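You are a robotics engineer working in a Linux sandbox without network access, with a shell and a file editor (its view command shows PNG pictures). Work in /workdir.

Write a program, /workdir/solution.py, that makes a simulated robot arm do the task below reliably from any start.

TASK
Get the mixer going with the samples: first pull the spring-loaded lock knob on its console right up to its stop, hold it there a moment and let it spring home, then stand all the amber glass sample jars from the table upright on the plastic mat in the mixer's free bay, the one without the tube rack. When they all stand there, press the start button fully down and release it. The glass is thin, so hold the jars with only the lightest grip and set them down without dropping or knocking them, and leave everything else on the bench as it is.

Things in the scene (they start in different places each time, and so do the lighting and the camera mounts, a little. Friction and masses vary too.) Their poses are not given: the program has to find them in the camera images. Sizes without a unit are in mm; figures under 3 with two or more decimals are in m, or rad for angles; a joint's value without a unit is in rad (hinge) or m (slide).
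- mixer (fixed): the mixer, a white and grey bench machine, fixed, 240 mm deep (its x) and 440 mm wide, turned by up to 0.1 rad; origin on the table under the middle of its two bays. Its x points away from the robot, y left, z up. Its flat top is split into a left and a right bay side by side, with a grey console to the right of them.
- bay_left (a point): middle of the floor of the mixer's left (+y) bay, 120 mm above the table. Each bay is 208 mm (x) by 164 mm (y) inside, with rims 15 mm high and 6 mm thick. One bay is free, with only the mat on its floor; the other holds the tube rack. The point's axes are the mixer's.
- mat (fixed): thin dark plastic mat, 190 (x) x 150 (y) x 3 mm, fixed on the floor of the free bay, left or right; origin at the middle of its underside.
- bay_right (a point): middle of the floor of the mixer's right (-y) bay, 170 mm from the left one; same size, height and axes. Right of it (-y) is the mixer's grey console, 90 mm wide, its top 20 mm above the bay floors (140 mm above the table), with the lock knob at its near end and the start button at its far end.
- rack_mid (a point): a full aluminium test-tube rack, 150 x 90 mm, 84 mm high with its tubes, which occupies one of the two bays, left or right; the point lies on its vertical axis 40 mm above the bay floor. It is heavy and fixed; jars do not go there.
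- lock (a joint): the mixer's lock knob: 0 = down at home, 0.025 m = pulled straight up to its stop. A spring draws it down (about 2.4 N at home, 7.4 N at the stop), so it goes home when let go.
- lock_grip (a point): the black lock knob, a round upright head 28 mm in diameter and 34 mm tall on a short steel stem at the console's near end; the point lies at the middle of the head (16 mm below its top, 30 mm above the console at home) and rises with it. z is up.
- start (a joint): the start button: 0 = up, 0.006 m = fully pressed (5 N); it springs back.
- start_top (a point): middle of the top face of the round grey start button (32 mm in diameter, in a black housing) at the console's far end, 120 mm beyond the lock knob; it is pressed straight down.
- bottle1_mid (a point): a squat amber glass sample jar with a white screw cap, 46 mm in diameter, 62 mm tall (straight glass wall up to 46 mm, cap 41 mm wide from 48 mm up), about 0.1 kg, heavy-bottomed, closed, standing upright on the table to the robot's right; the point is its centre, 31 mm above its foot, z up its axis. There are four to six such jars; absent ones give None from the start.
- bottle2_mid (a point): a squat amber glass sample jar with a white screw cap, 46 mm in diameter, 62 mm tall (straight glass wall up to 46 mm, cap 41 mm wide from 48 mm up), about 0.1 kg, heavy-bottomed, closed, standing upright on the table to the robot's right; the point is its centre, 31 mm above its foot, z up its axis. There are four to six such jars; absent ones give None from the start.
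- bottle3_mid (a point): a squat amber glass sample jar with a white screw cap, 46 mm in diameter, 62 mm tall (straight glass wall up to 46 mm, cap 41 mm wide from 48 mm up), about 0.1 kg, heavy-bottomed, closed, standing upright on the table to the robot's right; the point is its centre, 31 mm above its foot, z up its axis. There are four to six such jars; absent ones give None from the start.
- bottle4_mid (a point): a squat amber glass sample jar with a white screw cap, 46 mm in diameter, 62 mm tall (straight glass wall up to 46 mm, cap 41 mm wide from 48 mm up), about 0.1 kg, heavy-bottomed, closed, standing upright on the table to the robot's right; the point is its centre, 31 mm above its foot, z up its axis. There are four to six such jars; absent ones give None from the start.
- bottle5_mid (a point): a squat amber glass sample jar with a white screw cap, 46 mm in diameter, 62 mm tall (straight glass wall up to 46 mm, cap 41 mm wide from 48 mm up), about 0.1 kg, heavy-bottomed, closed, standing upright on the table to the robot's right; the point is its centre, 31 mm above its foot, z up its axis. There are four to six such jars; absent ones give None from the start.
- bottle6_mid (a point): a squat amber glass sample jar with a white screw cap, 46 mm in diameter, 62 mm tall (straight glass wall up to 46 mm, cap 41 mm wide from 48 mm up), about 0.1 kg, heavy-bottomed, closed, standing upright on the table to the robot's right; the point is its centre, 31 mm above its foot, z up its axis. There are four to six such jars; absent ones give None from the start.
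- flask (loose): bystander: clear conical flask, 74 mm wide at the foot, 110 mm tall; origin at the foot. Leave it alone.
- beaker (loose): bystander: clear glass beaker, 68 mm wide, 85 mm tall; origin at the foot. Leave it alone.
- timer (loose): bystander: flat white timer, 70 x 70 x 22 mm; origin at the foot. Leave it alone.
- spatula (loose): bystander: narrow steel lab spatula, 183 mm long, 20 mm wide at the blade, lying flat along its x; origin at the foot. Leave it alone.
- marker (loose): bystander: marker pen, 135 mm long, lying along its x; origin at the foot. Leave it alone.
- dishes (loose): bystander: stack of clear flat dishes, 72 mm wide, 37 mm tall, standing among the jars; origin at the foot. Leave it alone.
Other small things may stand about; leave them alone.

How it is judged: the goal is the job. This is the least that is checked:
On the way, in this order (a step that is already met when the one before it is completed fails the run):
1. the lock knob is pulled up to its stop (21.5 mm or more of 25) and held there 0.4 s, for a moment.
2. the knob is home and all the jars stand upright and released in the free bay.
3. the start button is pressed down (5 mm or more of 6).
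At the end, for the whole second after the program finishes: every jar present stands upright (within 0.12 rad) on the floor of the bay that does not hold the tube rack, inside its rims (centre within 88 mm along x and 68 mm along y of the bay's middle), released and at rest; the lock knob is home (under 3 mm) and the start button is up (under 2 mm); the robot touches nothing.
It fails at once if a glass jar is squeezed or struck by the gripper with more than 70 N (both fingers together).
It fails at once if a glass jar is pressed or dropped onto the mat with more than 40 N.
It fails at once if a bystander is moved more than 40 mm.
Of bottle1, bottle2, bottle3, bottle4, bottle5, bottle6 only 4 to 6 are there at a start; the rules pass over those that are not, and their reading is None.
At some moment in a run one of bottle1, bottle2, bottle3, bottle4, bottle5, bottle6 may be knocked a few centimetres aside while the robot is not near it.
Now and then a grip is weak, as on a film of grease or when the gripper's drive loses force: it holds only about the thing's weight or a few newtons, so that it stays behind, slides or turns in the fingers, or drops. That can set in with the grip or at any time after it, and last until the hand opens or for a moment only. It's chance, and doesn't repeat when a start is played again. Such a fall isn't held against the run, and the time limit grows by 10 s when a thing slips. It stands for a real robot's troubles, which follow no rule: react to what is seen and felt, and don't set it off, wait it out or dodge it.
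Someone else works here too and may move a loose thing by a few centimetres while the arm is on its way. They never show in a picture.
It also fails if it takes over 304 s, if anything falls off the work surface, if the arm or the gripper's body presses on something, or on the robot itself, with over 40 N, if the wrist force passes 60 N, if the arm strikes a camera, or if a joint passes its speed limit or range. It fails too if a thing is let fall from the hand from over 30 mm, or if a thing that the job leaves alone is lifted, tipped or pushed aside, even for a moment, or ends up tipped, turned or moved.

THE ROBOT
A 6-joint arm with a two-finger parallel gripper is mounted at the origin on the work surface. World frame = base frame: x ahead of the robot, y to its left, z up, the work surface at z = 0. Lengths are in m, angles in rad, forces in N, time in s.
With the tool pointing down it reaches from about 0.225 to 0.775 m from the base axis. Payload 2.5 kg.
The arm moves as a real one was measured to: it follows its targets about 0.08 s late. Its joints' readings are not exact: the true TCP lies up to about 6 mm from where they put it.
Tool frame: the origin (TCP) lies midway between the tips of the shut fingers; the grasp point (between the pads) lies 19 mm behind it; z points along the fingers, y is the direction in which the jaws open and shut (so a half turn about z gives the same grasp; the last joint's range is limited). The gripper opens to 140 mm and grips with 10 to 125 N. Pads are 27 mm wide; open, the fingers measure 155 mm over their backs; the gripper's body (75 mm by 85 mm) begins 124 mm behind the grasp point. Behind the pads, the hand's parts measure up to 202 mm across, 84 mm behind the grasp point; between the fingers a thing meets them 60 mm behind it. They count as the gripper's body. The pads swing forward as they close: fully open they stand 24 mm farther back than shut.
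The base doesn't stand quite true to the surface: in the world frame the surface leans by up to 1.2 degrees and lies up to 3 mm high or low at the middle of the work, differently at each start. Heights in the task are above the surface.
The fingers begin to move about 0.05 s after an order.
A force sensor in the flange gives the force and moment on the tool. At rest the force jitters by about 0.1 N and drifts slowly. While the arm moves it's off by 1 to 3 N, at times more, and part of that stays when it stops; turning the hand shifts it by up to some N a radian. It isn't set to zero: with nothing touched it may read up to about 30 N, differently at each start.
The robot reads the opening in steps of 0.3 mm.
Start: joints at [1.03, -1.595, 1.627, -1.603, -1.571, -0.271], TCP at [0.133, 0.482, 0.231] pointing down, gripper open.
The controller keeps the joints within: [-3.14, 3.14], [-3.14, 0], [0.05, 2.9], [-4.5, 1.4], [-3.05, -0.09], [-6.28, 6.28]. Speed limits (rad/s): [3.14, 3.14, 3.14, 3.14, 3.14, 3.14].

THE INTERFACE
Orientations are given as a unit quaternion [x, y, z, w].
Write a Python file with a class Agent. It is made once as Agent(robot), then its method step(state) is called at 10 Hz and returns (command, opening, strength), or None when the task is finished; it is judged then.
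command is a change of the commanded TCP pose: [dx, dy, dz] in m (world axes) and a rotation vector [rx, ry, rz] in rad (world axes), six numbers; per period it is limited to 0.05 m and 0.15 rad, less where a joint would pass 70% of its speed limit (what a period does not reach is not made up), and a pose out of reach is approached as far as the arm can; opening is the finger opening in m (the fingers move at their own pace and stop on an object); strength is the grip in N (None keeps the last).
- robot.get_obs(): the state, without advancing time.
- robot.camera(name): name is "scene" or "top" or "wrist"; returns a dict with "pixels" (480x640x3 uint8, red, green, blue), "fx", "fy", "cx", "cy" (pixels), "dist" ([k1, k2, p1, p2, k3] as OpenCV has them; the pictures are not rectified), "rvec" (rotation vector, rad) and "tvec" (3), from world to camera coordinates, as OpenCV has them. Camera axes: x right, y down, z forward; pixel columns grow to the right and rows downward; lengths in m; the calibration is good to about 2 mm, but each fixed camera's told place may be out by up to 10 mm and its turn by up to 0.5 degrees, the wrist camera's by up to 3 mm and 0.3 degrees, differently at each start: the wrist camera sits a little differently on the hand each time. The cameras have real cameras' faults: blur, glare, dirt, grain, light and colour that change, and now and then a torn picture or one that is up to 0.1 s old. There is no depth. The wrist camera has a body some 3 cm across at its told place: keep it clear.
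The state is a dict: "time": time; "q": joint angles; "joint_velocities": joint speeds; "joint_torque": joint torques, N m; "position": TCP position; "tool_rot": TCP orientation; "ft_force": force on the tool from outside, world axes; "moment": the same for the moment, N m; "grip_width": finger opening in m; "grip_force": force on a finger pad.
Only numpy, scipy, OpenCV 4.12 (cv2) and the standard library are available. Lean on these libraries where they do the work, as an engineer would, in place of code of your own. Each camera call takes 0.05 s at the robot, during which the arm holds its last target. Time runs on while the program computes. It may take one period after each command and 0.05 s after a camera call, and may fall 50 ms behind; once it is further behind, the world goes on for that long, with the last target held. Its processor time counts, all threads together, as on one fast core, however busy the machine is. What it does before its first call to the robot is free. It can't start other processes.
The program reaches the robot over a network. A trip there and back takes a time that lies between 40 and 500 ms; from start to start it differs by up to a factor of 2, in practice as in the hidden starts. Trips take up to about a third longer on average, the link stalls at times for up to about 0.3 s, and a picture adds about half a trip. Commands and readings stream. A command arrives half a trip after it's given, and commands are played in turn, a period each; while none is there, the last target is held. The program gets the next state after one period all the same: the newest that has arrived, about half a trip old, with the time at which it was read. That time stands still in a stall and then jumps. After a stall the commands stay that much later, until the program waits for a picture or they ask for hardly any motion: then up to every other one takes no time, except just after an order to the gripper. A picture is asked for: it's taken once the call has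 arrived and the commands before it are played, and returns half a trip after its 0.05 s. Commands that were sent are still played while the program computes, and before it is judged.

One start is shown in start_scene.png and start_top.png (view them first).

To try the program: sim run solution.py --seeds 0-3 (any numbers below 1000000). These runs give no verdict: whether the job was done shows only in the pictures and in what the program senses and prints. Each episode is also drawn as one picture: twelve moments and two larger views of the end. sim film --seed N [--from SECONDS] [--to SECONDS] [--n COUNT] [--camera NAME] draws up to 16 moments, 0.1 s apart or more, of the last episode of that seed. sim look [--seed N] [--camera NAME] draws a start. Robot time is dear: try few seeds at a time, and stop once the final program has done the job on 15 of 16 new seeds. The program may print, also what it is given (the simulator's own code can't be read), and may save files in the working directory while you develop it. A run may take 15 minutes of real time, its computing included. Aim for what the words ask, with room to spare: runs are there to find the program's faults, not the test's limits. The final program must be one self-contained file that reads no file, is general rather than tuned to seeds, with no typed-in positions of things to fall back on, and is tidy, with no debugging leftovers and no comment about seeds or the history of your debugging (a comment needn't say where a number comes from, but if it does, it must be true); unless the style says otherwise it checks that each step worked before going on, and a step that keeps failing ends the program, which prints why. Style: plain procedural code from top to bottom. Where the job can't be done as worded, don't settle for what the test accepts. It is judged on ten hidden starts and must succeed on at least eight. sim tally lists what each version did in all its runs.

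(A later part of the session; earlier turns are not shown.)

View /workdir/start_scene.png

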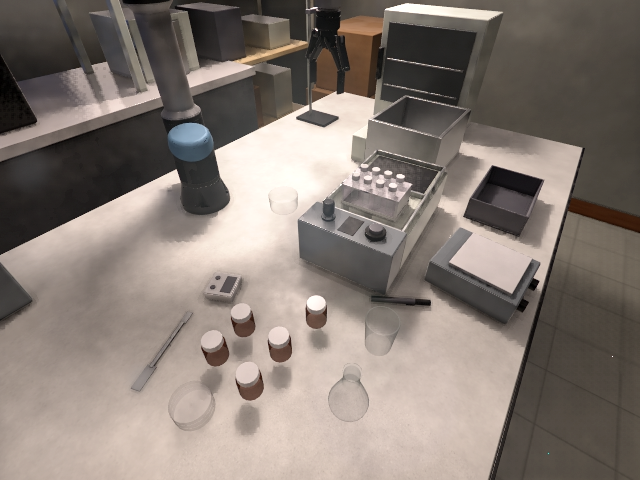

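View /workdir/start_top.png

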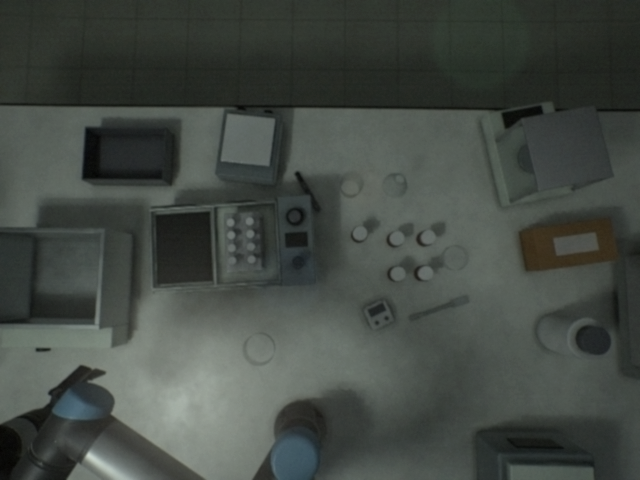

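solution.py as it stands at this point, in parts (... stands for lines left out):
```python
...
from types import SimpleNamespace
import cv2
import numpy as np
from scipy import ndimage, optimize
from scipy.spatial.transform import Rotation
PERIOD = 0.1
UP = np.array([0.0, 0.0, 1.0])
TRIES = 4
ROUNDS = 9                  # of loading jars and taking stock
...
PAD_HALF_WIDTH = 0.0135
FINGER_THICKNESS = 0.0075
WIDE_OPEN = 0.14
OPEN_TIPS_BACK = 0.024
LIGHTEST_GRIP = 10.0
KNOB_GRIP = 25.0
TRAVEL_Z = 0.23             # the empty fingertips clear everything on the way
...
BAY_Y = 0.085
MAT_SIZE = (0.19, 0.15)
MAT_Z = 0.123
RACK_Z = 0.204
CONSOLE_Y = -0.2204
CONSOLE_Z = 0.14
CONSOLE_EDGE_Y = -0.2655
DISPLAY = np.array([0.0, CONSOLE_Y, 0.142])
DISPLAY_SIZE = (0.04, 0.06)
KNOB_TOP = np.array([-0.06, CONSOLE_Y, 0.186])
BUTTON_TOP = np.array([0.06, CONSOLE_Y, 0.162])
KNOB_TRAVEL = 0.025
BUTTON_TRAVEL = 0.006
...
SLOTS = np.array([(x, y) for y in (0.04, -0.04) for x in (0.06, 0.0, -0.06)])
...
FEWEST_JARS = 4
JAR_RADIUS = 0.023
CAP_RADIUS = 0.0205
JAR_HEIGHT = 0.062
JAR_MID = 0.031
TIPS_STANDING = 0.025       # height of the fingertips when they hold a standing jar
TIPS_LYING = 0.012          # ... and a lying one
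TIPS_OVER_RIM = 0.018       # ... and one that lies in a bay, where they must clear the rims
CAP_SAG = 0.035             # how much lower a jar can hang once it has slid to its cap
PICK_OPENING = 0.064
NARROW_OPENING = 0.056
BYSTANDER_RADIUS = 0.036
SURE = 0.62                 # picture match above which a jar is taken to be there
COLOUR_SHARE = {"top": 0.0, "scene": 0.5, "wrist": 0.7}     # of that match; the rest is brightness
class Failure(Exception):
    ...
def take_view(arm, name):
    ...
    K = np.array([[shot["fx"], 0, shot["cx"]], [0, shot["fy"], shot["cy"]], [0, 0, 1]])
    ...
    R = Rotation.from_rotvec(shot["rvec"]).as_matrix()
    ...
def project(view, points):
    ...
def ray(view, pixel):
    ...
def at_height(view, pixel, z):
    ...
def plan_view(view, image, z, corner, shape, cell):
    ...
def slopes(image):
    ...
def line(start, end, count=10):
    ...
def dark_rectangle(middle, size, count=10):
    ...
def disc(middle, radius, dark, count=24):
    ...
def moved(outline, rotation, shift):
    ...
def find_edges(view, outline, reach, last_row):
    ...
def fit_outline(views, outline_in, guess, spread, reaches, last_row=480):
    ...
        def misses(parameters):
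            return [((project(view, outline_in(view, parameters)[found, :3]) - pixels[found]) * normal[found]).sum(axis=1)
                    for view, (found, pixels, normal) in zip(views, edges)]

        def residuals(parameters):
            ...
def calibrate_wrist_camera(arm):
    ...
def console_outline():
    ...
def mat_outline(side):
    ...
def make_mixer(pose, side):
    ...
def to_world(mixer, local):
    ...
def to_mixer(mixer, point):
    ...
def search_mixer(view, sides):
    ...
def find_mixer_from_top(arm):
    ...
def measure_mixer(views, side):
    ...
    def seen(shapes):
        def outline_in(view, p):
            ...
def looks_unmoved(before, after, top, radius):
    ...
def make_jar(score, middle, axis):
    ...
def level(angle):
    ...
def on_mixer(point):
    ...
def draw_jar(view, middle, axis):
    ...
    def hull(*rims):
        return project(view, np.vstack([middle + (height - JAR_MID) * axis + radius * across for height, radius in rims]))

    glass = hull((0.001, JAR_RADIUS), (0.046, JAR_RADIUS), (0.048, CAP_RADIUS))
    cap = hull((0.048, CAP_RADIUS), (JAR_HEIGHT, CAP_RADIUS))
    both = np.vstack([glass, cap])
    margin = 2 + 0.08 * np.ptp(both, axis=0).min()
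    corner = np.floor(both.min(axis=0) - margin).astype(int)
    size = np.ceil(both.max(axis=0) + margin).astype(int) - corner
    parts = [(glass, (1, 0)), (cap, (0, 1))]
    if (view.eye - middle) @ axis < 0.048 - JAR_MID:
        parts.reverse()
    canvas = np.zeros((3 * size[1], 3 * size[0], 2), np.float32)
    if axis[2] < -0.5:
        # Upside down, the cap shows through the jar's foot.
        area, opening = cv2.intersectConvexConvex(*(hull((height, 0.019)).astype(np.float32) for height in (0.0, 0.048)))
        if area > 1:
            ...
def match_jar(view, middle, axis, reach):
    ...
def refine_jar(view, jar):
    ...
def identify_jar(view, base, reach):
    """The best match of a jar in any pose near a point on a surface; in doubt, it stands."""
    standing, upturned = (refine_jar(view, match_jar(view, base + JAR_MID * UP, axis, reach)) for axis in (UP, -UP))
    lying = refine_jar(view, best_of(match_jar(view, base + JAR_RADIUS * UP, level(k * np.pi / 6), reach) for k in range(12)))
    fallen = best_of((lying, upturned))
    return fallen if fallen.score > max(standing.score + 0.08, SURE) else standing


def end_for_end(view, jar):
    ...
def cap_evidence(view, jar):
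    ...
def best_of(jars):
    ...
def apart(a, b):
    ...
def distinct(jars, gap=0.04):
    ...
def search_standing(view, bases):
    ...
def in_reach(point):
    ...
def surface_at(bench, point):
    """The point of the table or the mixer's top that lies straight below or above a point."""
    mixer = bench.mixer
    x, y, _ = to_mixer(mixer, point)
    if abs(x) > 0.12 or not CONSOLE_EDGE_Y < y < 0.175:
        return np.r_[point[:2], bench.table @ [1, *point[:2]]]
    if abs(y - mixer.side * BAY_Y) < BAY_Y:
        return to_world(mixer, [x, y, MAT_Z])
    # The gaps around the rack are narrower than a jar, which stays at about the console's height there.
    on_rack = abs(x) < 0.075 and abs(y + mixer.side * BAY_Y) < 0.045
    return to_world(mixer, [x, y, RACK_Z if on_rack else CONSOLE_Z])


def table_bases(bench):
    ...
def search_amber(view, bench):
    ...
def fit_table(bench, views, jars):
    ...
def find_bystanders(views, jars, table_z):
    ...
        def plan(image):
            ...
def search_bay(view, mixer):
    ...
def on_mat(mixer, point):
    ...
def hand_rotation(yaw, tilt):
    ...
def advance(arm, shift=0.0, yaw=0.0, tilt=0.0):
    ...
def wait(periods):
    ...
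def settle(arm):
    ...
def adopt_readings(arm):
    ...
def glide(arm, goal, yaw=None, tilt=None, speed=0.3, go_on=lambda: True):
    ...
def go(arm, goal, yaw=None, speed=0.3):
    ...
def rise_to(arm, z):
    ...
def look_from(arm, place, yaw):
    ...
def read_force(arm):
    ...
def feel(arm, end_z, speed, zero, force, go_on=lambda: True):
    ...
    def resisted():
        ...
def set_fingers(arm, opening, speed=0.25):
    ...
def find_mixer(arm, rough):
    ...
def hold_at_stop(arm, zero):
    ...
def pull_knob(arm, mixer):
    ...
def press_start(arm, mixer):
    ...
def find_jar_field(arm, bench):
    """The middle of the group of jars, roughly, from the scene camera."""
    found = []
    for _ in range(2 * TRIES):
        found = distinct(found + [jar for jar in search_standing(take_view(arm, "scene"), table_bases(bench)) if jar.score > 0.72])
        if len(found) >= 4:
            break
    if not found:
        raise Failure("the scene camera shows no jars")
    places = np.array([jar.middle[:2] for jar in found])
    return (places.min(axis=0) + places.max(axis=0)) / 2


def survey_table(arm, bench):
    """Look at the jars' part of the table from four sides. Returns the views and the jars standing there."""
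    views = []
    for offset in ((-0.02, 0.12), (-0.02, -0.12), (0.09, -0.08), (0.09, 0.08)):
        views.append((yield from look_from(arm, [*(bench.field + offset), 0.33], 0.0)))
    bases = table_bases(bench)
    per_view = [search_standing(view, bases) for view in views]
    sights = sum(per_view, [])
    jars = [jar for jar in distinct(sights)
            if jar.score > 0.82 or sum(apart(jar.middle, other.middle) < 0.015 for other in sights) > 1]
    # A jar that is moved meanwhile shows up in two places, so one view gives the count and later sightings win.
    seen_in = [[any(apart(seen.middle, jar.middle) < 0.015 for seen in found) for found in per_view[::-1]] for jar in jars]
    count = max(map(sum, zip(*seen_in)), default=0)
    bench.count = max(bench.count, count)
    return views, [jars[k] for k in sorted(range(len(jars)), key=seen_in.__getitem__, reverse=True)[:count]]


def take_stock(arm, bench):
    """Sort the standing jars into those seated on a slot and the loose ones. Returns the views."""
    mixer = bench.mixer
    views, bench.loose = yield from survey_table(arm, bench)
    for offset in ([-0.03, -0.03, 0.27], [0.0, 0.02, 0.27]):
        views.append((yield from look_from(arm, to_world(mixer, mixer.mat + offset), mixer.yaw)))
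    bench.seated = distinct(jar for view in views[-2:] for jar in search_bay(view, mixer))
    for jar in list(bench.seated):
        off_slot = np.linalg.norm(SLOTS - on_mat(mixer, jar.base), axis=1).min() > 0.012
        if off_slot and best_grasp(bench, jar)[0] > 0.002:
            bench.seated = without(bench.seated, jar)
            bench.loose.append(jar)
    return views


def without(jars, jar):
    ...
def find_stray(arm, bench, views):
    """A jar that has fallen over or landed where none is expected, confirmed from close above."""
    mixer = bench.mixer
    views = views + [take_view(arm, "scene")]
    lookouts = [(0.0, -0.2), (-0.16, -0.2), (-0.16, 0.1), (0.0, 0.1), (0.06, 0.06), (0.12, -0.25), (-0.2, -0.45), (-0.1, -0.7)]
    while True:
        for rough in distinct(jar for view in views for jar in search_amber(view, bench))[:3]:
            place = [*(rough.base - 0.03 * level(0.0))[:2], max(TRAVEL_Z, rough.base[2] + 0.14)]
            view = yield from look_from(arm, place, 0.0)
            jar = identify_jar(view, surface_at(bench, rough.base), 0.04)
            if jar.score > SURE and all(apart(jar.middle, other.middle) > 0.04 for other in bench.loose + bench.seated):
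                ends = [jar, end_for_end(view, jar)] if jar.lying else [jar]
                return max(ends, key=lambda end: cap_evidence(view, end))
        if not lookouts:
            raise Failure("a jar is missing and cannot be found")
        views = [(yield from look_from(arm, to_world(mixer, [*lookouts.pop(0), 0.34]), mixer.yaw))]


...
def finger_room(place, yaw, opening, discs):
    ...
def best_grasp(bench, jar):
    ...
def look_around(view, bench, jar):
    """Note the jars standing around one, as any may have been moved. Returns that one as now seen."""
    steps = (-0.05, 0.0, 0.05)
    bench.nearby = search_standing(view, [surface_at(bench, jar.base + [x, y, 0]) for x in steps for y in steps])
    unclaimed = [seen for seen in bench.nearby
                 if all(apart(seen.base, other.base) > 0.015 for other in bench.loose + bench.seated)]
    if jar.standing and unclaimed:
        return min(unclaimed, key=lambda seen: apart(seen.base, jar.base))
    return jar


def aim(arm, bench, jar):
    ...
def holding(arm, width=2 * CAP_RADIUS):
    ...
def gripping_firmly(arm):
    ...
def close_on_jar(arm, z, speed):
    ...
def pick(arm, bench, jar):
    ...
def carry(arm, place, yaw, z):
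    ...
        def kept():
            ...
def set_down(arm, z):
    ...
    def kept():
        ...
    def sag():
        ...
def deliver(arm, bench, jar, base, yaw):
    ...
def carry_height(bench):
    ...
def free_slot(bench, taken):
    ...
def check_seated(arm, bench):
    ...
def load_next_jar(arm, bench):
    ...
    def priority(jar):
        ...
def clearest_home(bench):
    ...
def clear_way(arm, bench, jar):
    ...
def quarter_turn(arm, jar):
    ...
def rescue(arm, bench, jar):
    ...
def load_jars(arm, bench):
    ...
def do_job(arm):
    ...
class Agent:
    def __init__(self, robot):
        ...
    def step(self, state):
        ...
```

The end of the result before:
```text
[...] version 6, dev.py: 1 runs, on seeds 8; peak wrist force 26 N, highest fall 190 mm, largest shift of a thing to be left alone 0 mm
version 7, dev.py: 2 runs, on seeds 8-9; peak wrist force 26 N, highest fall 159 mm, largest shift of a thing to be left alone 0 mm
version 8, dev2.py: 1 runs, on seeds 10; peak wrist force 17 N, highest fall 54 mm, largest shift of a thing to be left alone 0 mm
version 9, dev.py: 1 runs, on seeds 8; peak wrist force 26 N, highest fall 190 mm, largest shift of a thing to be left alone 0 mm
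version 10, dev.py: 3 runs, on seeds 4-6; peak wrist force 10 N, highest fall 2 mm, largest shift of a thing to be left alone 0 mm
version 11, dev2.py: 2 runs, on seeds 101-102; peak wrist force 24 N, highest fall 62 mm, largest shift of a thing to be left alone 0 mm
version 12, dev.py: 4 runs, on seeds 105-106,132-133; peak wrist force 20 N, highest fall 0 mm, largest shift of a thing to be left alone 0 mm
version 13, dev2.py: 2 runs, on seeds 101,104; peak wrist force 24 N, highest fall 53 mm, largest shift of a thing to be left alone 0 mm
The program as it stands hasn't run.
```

```bash
cd /workdir && cat -n dbg.py | sed -n 1100,1200p; cat tail.py; awk 'length>120{print FILENAME":"FNR}' solution.py; sim --help
```

```text
  1100	
  1101	
  1102	def load_jars(arm, bench):
  1103	    """Stand all the jars on the mat, until a fresh look shows them all there and none left over."""
  1104	    bench.field = find_jar_field(arm, bench)
  1105	    views, jars = yield from survey_table(arm, bench)
  1106	    bench.table = fit_table(bench, views, jars)
  1107	    bench.bystanders = find_bystanders(views, jars, bench.table @ [1, *bench.field])
  1108	    bench.homes = [surface_at(bench, jar.base) for jar in jars]
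  1109	    bench.loose = [make_jar(1.0, home + JAR_MID * UP, UP) for home in bench.homes]
  1110	    for _ in range(ROUNDS):
  1111	        while bench.loose and (yield from load_next_jar(arm, bench)):
  1112	            if bench.fallen and not bench.loose:
  1113	                yield from rescue(arm, bench, bench.fallen.pop())
  1114	        views = yield from take_stock(arm, bench)
  1115	        bench.fallen = []
  1116	        if len(bench.seated) + len(bench.loose) < bench.count:
  1117	            print("A jar is not where it should be; looking for it.")
  1118	            yield from rescue(arm, bench, (yield from find_stray(arm, bench, views)))
  1119	        elif not bench.loose:
  1120	            return
  1121	    raise Failure("the jars could not all be stood on the mat")
  1122	
  1123	
  1124	# ---------------------------------------------------------------- the job
  1125	
  1126	def do_job(arm):
  1127	    adopt_readings(arm)
  1128	    calibrate_wrist_camera(arm)
  1129	    from_top, empty_top = find_mixer_from_top(arm)
  1130	    mixer = yield from find_mixer(arm, from_top)
  1131	    bench = SimpleNamespace(
  1132	        mixer=mixer, from_top=from_top, empty_top=empty_top,
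  1133	        table=np.array([mixer.origin[2], 0.0, 0.0]),    # its plane
  1134	        field=None,                                     # middle of the jars' part of the table
  1135	        homes=[],                                       # where the jars first stood
  1136	        bystanders=[],
  1137	        count=FEWEST_JARS,
  1138	        loose=[],                                       # standing jars still to be loaded
  1139	        seated=[],                                      # jars on the mat
  1140	        fallen=[],                                      # jars still to be stood up
  1141	        nearby=[])                                      # jars seen around the one being picked
  1142	    yield from pull_knob(arm, mixer)
  1143	    yield from load_jars(arm, bench)
  1144	    yield from press_start(arm, mixer)
  1145	    print(f"Done: lock pulled, {len(bench.seated)} jars on the mat, start pressed.")
  1146	
  1147	
  1148	class Agent:
  1149	    def __init__(self, robot):
  1150	        self.arm = SimpleNamespace(robot=robot, state=None, yaw=0.0, opening=WIDE_OPEN, strength=LIGHTEST_GRIP,
  1151	                                   weakest_grip=0.0, camera_shift=np.zeros(3))
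  1152	        self.job = do_job(self.arm)
  1153	
  1154	    def step(self, state):
  1155	        self.arm.state = state
  1156	        self.arm.weakest_grip = min(self.arm.weakest_grip, state["grip_force"])
  1157	        try:
  1158	            command = next(self.job)
  1159	        except StopIteration:
  1160	            return None
  1161	        except Failure as reason:
  1162	            print(f"Stopped: {reason}.")
  1163	            return None
  1164	        return command, self.arm.opening, self.arm.strength

import pickle,time,traceback
np.set_printoptions(precision=4,suppress=True,linewidth=220)
_A=Agent
class _R:
    def __init__(s,r): s.r=r;s.pics=[]
    def camera(s,n):
        c=s.r.camera(n);s.pics.append(dict(c,name=n,t=s.arm.state['time'],tcp=s.arm.position.copy(),q=s.arm.rotation.as_quat(),shift=s.arm.camera_shift));return c
    def get_obs(s): return s.r.get_obs()
class Agent(_A):
    def __init__(s,r):
        s.R=_R(r);_A.__init__(s,s.R);s.R.arm=s.arm;s.log=[];s.id='%06d'%(abs(r.get_obs()['ft_force'][:2]@[1234567,7654321])%1e6);s.done=False
    def dump(s): pickle.dump((s.R.pics,s.log),open('d/r_%s.pkl'%s.id,'wb'))
    def step(s,st):
        if not s.log: print('ID',s.id)
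        try: o=_A.step(s,st)
        except Exception: print(traceback.format_exc());o=None
        s.log.append((st,s.arm.position.copy(),s.arm.opening))
        if o is None or (st['time']>295 and not s.done): s.done=True;s.dump()
        return o
solution.py:168
solution.py:310
solution.py:324
solution.py:369
solution.py:717
solution.py:737
solution.py:766
usage: sim [-h] {run,look,film,tally} ...

positional arguments:
  {run,look,film,tally}

options:
  -h, --help            show this help message and exit
```

```bash
cd /workdir && python3 - <<'E'
s=open('dbg.py').read()
def r(a,b):
    global s
    assert s.count(a)==1,a
    s=s.replace(a,b)
r('''            return [((project(view, outline_in(view, parameters)[found, :3]) - pixels[found]) * normal[found]).sum(axis=1)
''','''            return [((project(view, outline_in(view, parameters)[:, :3]) - pixels) * normal).sum(axis=1)[found]
''')
r('''        return project(view, np.vstack([middle + (height - JAR_MID) * axis + radius * across for height, radius in rims]))
''','''        circles = [middle + (height - JAR_MID) * axis + radius * across for height, radius in rims]
        return project(view, np.vstack(circles))
''')
r('''        area, opening = cv2.intersectConvexConvex(*(hull((height, 0.019)).astype(np.float32) for height in (0.0, 0.048)))
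''','''        foot, mouth = (hull((height, 0.019)).astype(np.float32) for height in (0.0, 0.048))
        area, opening = cv2.intersectConvexConvex(foot, mouth)
''')
r('''    lying = refine_jar(view, best_of(match_jar(view, base + JAR_RADIUS * UP, level(k * np.pi / 6), reach) for k in range(12)))
''','''    axes = [level(k * np.pi / 6) for k in range(12)]
    lying = refine_jar(view, best_of(match_jar(view, base + JAR_RADIUS * UP, axis, reach) for axis in axes))
''')
r('''        found = distinct(found + [jar for jar in search_standing(take_view(arm, "scene"), table_bases(bench)) if jar.score > 0.72])
        if len(found) >= 4:
''','''        seen = search_standing(take_view(arm, "scene"), table_bases(bench))
        found = distinct(found + [jar for jar in seen if jar.score > 0.72])
        if len(found) >= FEWEST_JARS:
''')
r('''    seen_in = [[any(apart(seen.middle, jar.middle) < 0.015 for seen in found) for found in per_view[::-1]] for jar in jars]
''','''    seen_in = [[any(apart(seen.middle, jar.middle) < 0.015 for seen in found) for found in per_view[::-1]]
               for jar in jars]
''')
r('''    lookouts = [(0.0, -0.2), (-0.16, -0.2), (-0.16, 0.1), (0.0, 0.1), (0.06, 0.06), (0.12, -0.25), (-0.2, -0.45), (-0.1, -0.7)]
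''','''    # Places for the hand, from the mixer, from which the wrist camera covers the mixer and the table around it.
    lookouts = [(0.0, -0.2), (-0.16, -0.2), (-0.16, 0.1), (0.0, 0.1), (0.06, 0.06), (0.12, -0.25),
                (-0.2, -0.45), (-0.1, -0.7)]
''')
r('''    views, jars = yield from survey_table(arm, bench)
    bench.table =''','''    views, jars = yield from survey_table(arm, bench)
    if not jars:
        raise Failure("the wrist camera shows no jars")
    bench.table =''')
r('''    mixer = bench.mixer
    views, bench.loose = yield from survey_table(arm, bench)
''','''    mixer = bench.mixer
    bench.nearby = []
    views, bench.loose = yield from survey_table(arm, bench)
''')
r('''for other in bench.loose + bench.seated)]
    print("DBG around"''','''for other in bench.loose + bench.seated + bench.fallen)]
    print("DBG around"''')
r('''    unclaimed = [seen for seen in bench.nearby
                 if all(apart(seen.base, other.base) > 0.015 for other in bench.loose + bench.seated + bench.fallen)]
''','''    others = bench.loose + bench.seated + bench.fallen
    unclaimed = [seen for seen in bench.nearby if all(apart(seen.base, other.base) > 0.015 for other in others)]
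''')
open('dbg.py','w').write(s)
E
grep -v '"DBG' dbg.py > solution.py; awk 'length>120{print FILENAME":"FNR}' solution.py; python3 -m py_compile solution.py; python3 -m pyflakes solution.py; time sim run solution.py --seeds 200-203
```

```text
solution.py:1002:5: local variable 'mixer' is assigned to but never used
seed 200: ran (145.28 s, 2.77 s of it while the program computed)
  peaks (forces smoothed over 0.04 s; joint_speed as a share of its limit): {'wrist_N': 19.83, 'joint_speed': 0.4}
  printed:
    Done: lock pulled, 5 jars on the mat, start pressed.
seed 201: ran (166.89 s, 2.89 s of it while the program computed)
  peaks (forces smoothed over 0.04 s; joint_speed as a share of its limit): {'wrist_N': 20.97, 'joint_speed': 0.42}; upsets: ['bottle4 knocked at 10.8 s']
  printed:
    Done: lock pulled, 6 jars on the mat, start pressed.
seed 202: ran (154.59 s, 3.88 s of it while the program computed)
  peaks (forces smoothed over 0.04 s; joint_speed as a share of its limit): {'wrist_N': 18.6, 'joint_speed': 0.41}; upsets: ['bottle2 knocked at 38.8 s']
  printed:
    Done: lock pulled, 5 jars on the mat, start pressed.
seed 203: ran (124.06 s, 2.88 s of it while the program computed)
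  peaks (forces smoothed over 0.04 s; joint_speed as a share of its limit): {'wrist_N': 17.71, 'joint_speed': 0.44}; upsets: ['bottle4 knocked at 14.7 s', 'bottle1 was moved 23 mm at 43.9 s']
  printed:
    The grip on a jar was blocked or weak; gripping again.
    Done: lock pulled, 4 jars on the mat, start pressed.
seed 200 drawn, picture: /workdir/pics/film_34_200.png
seed 201 drawn, picture: /workdir/pics/film_34_201.png
seed 202 drawn, picture: /workdir/pics/film_34_202.png
seed 203 drawn, picture: /workdir/pics/film_34_203.png
4 run

real	5m36.998s
user	0m0.058s
sys	0m0.009s
```

View /workdir/pics/film_34_200.png

View /workdir/pics/film_34_201.png

View /workdir/pics/film_34_202.png

View /workdir/pics/film_34_203.png

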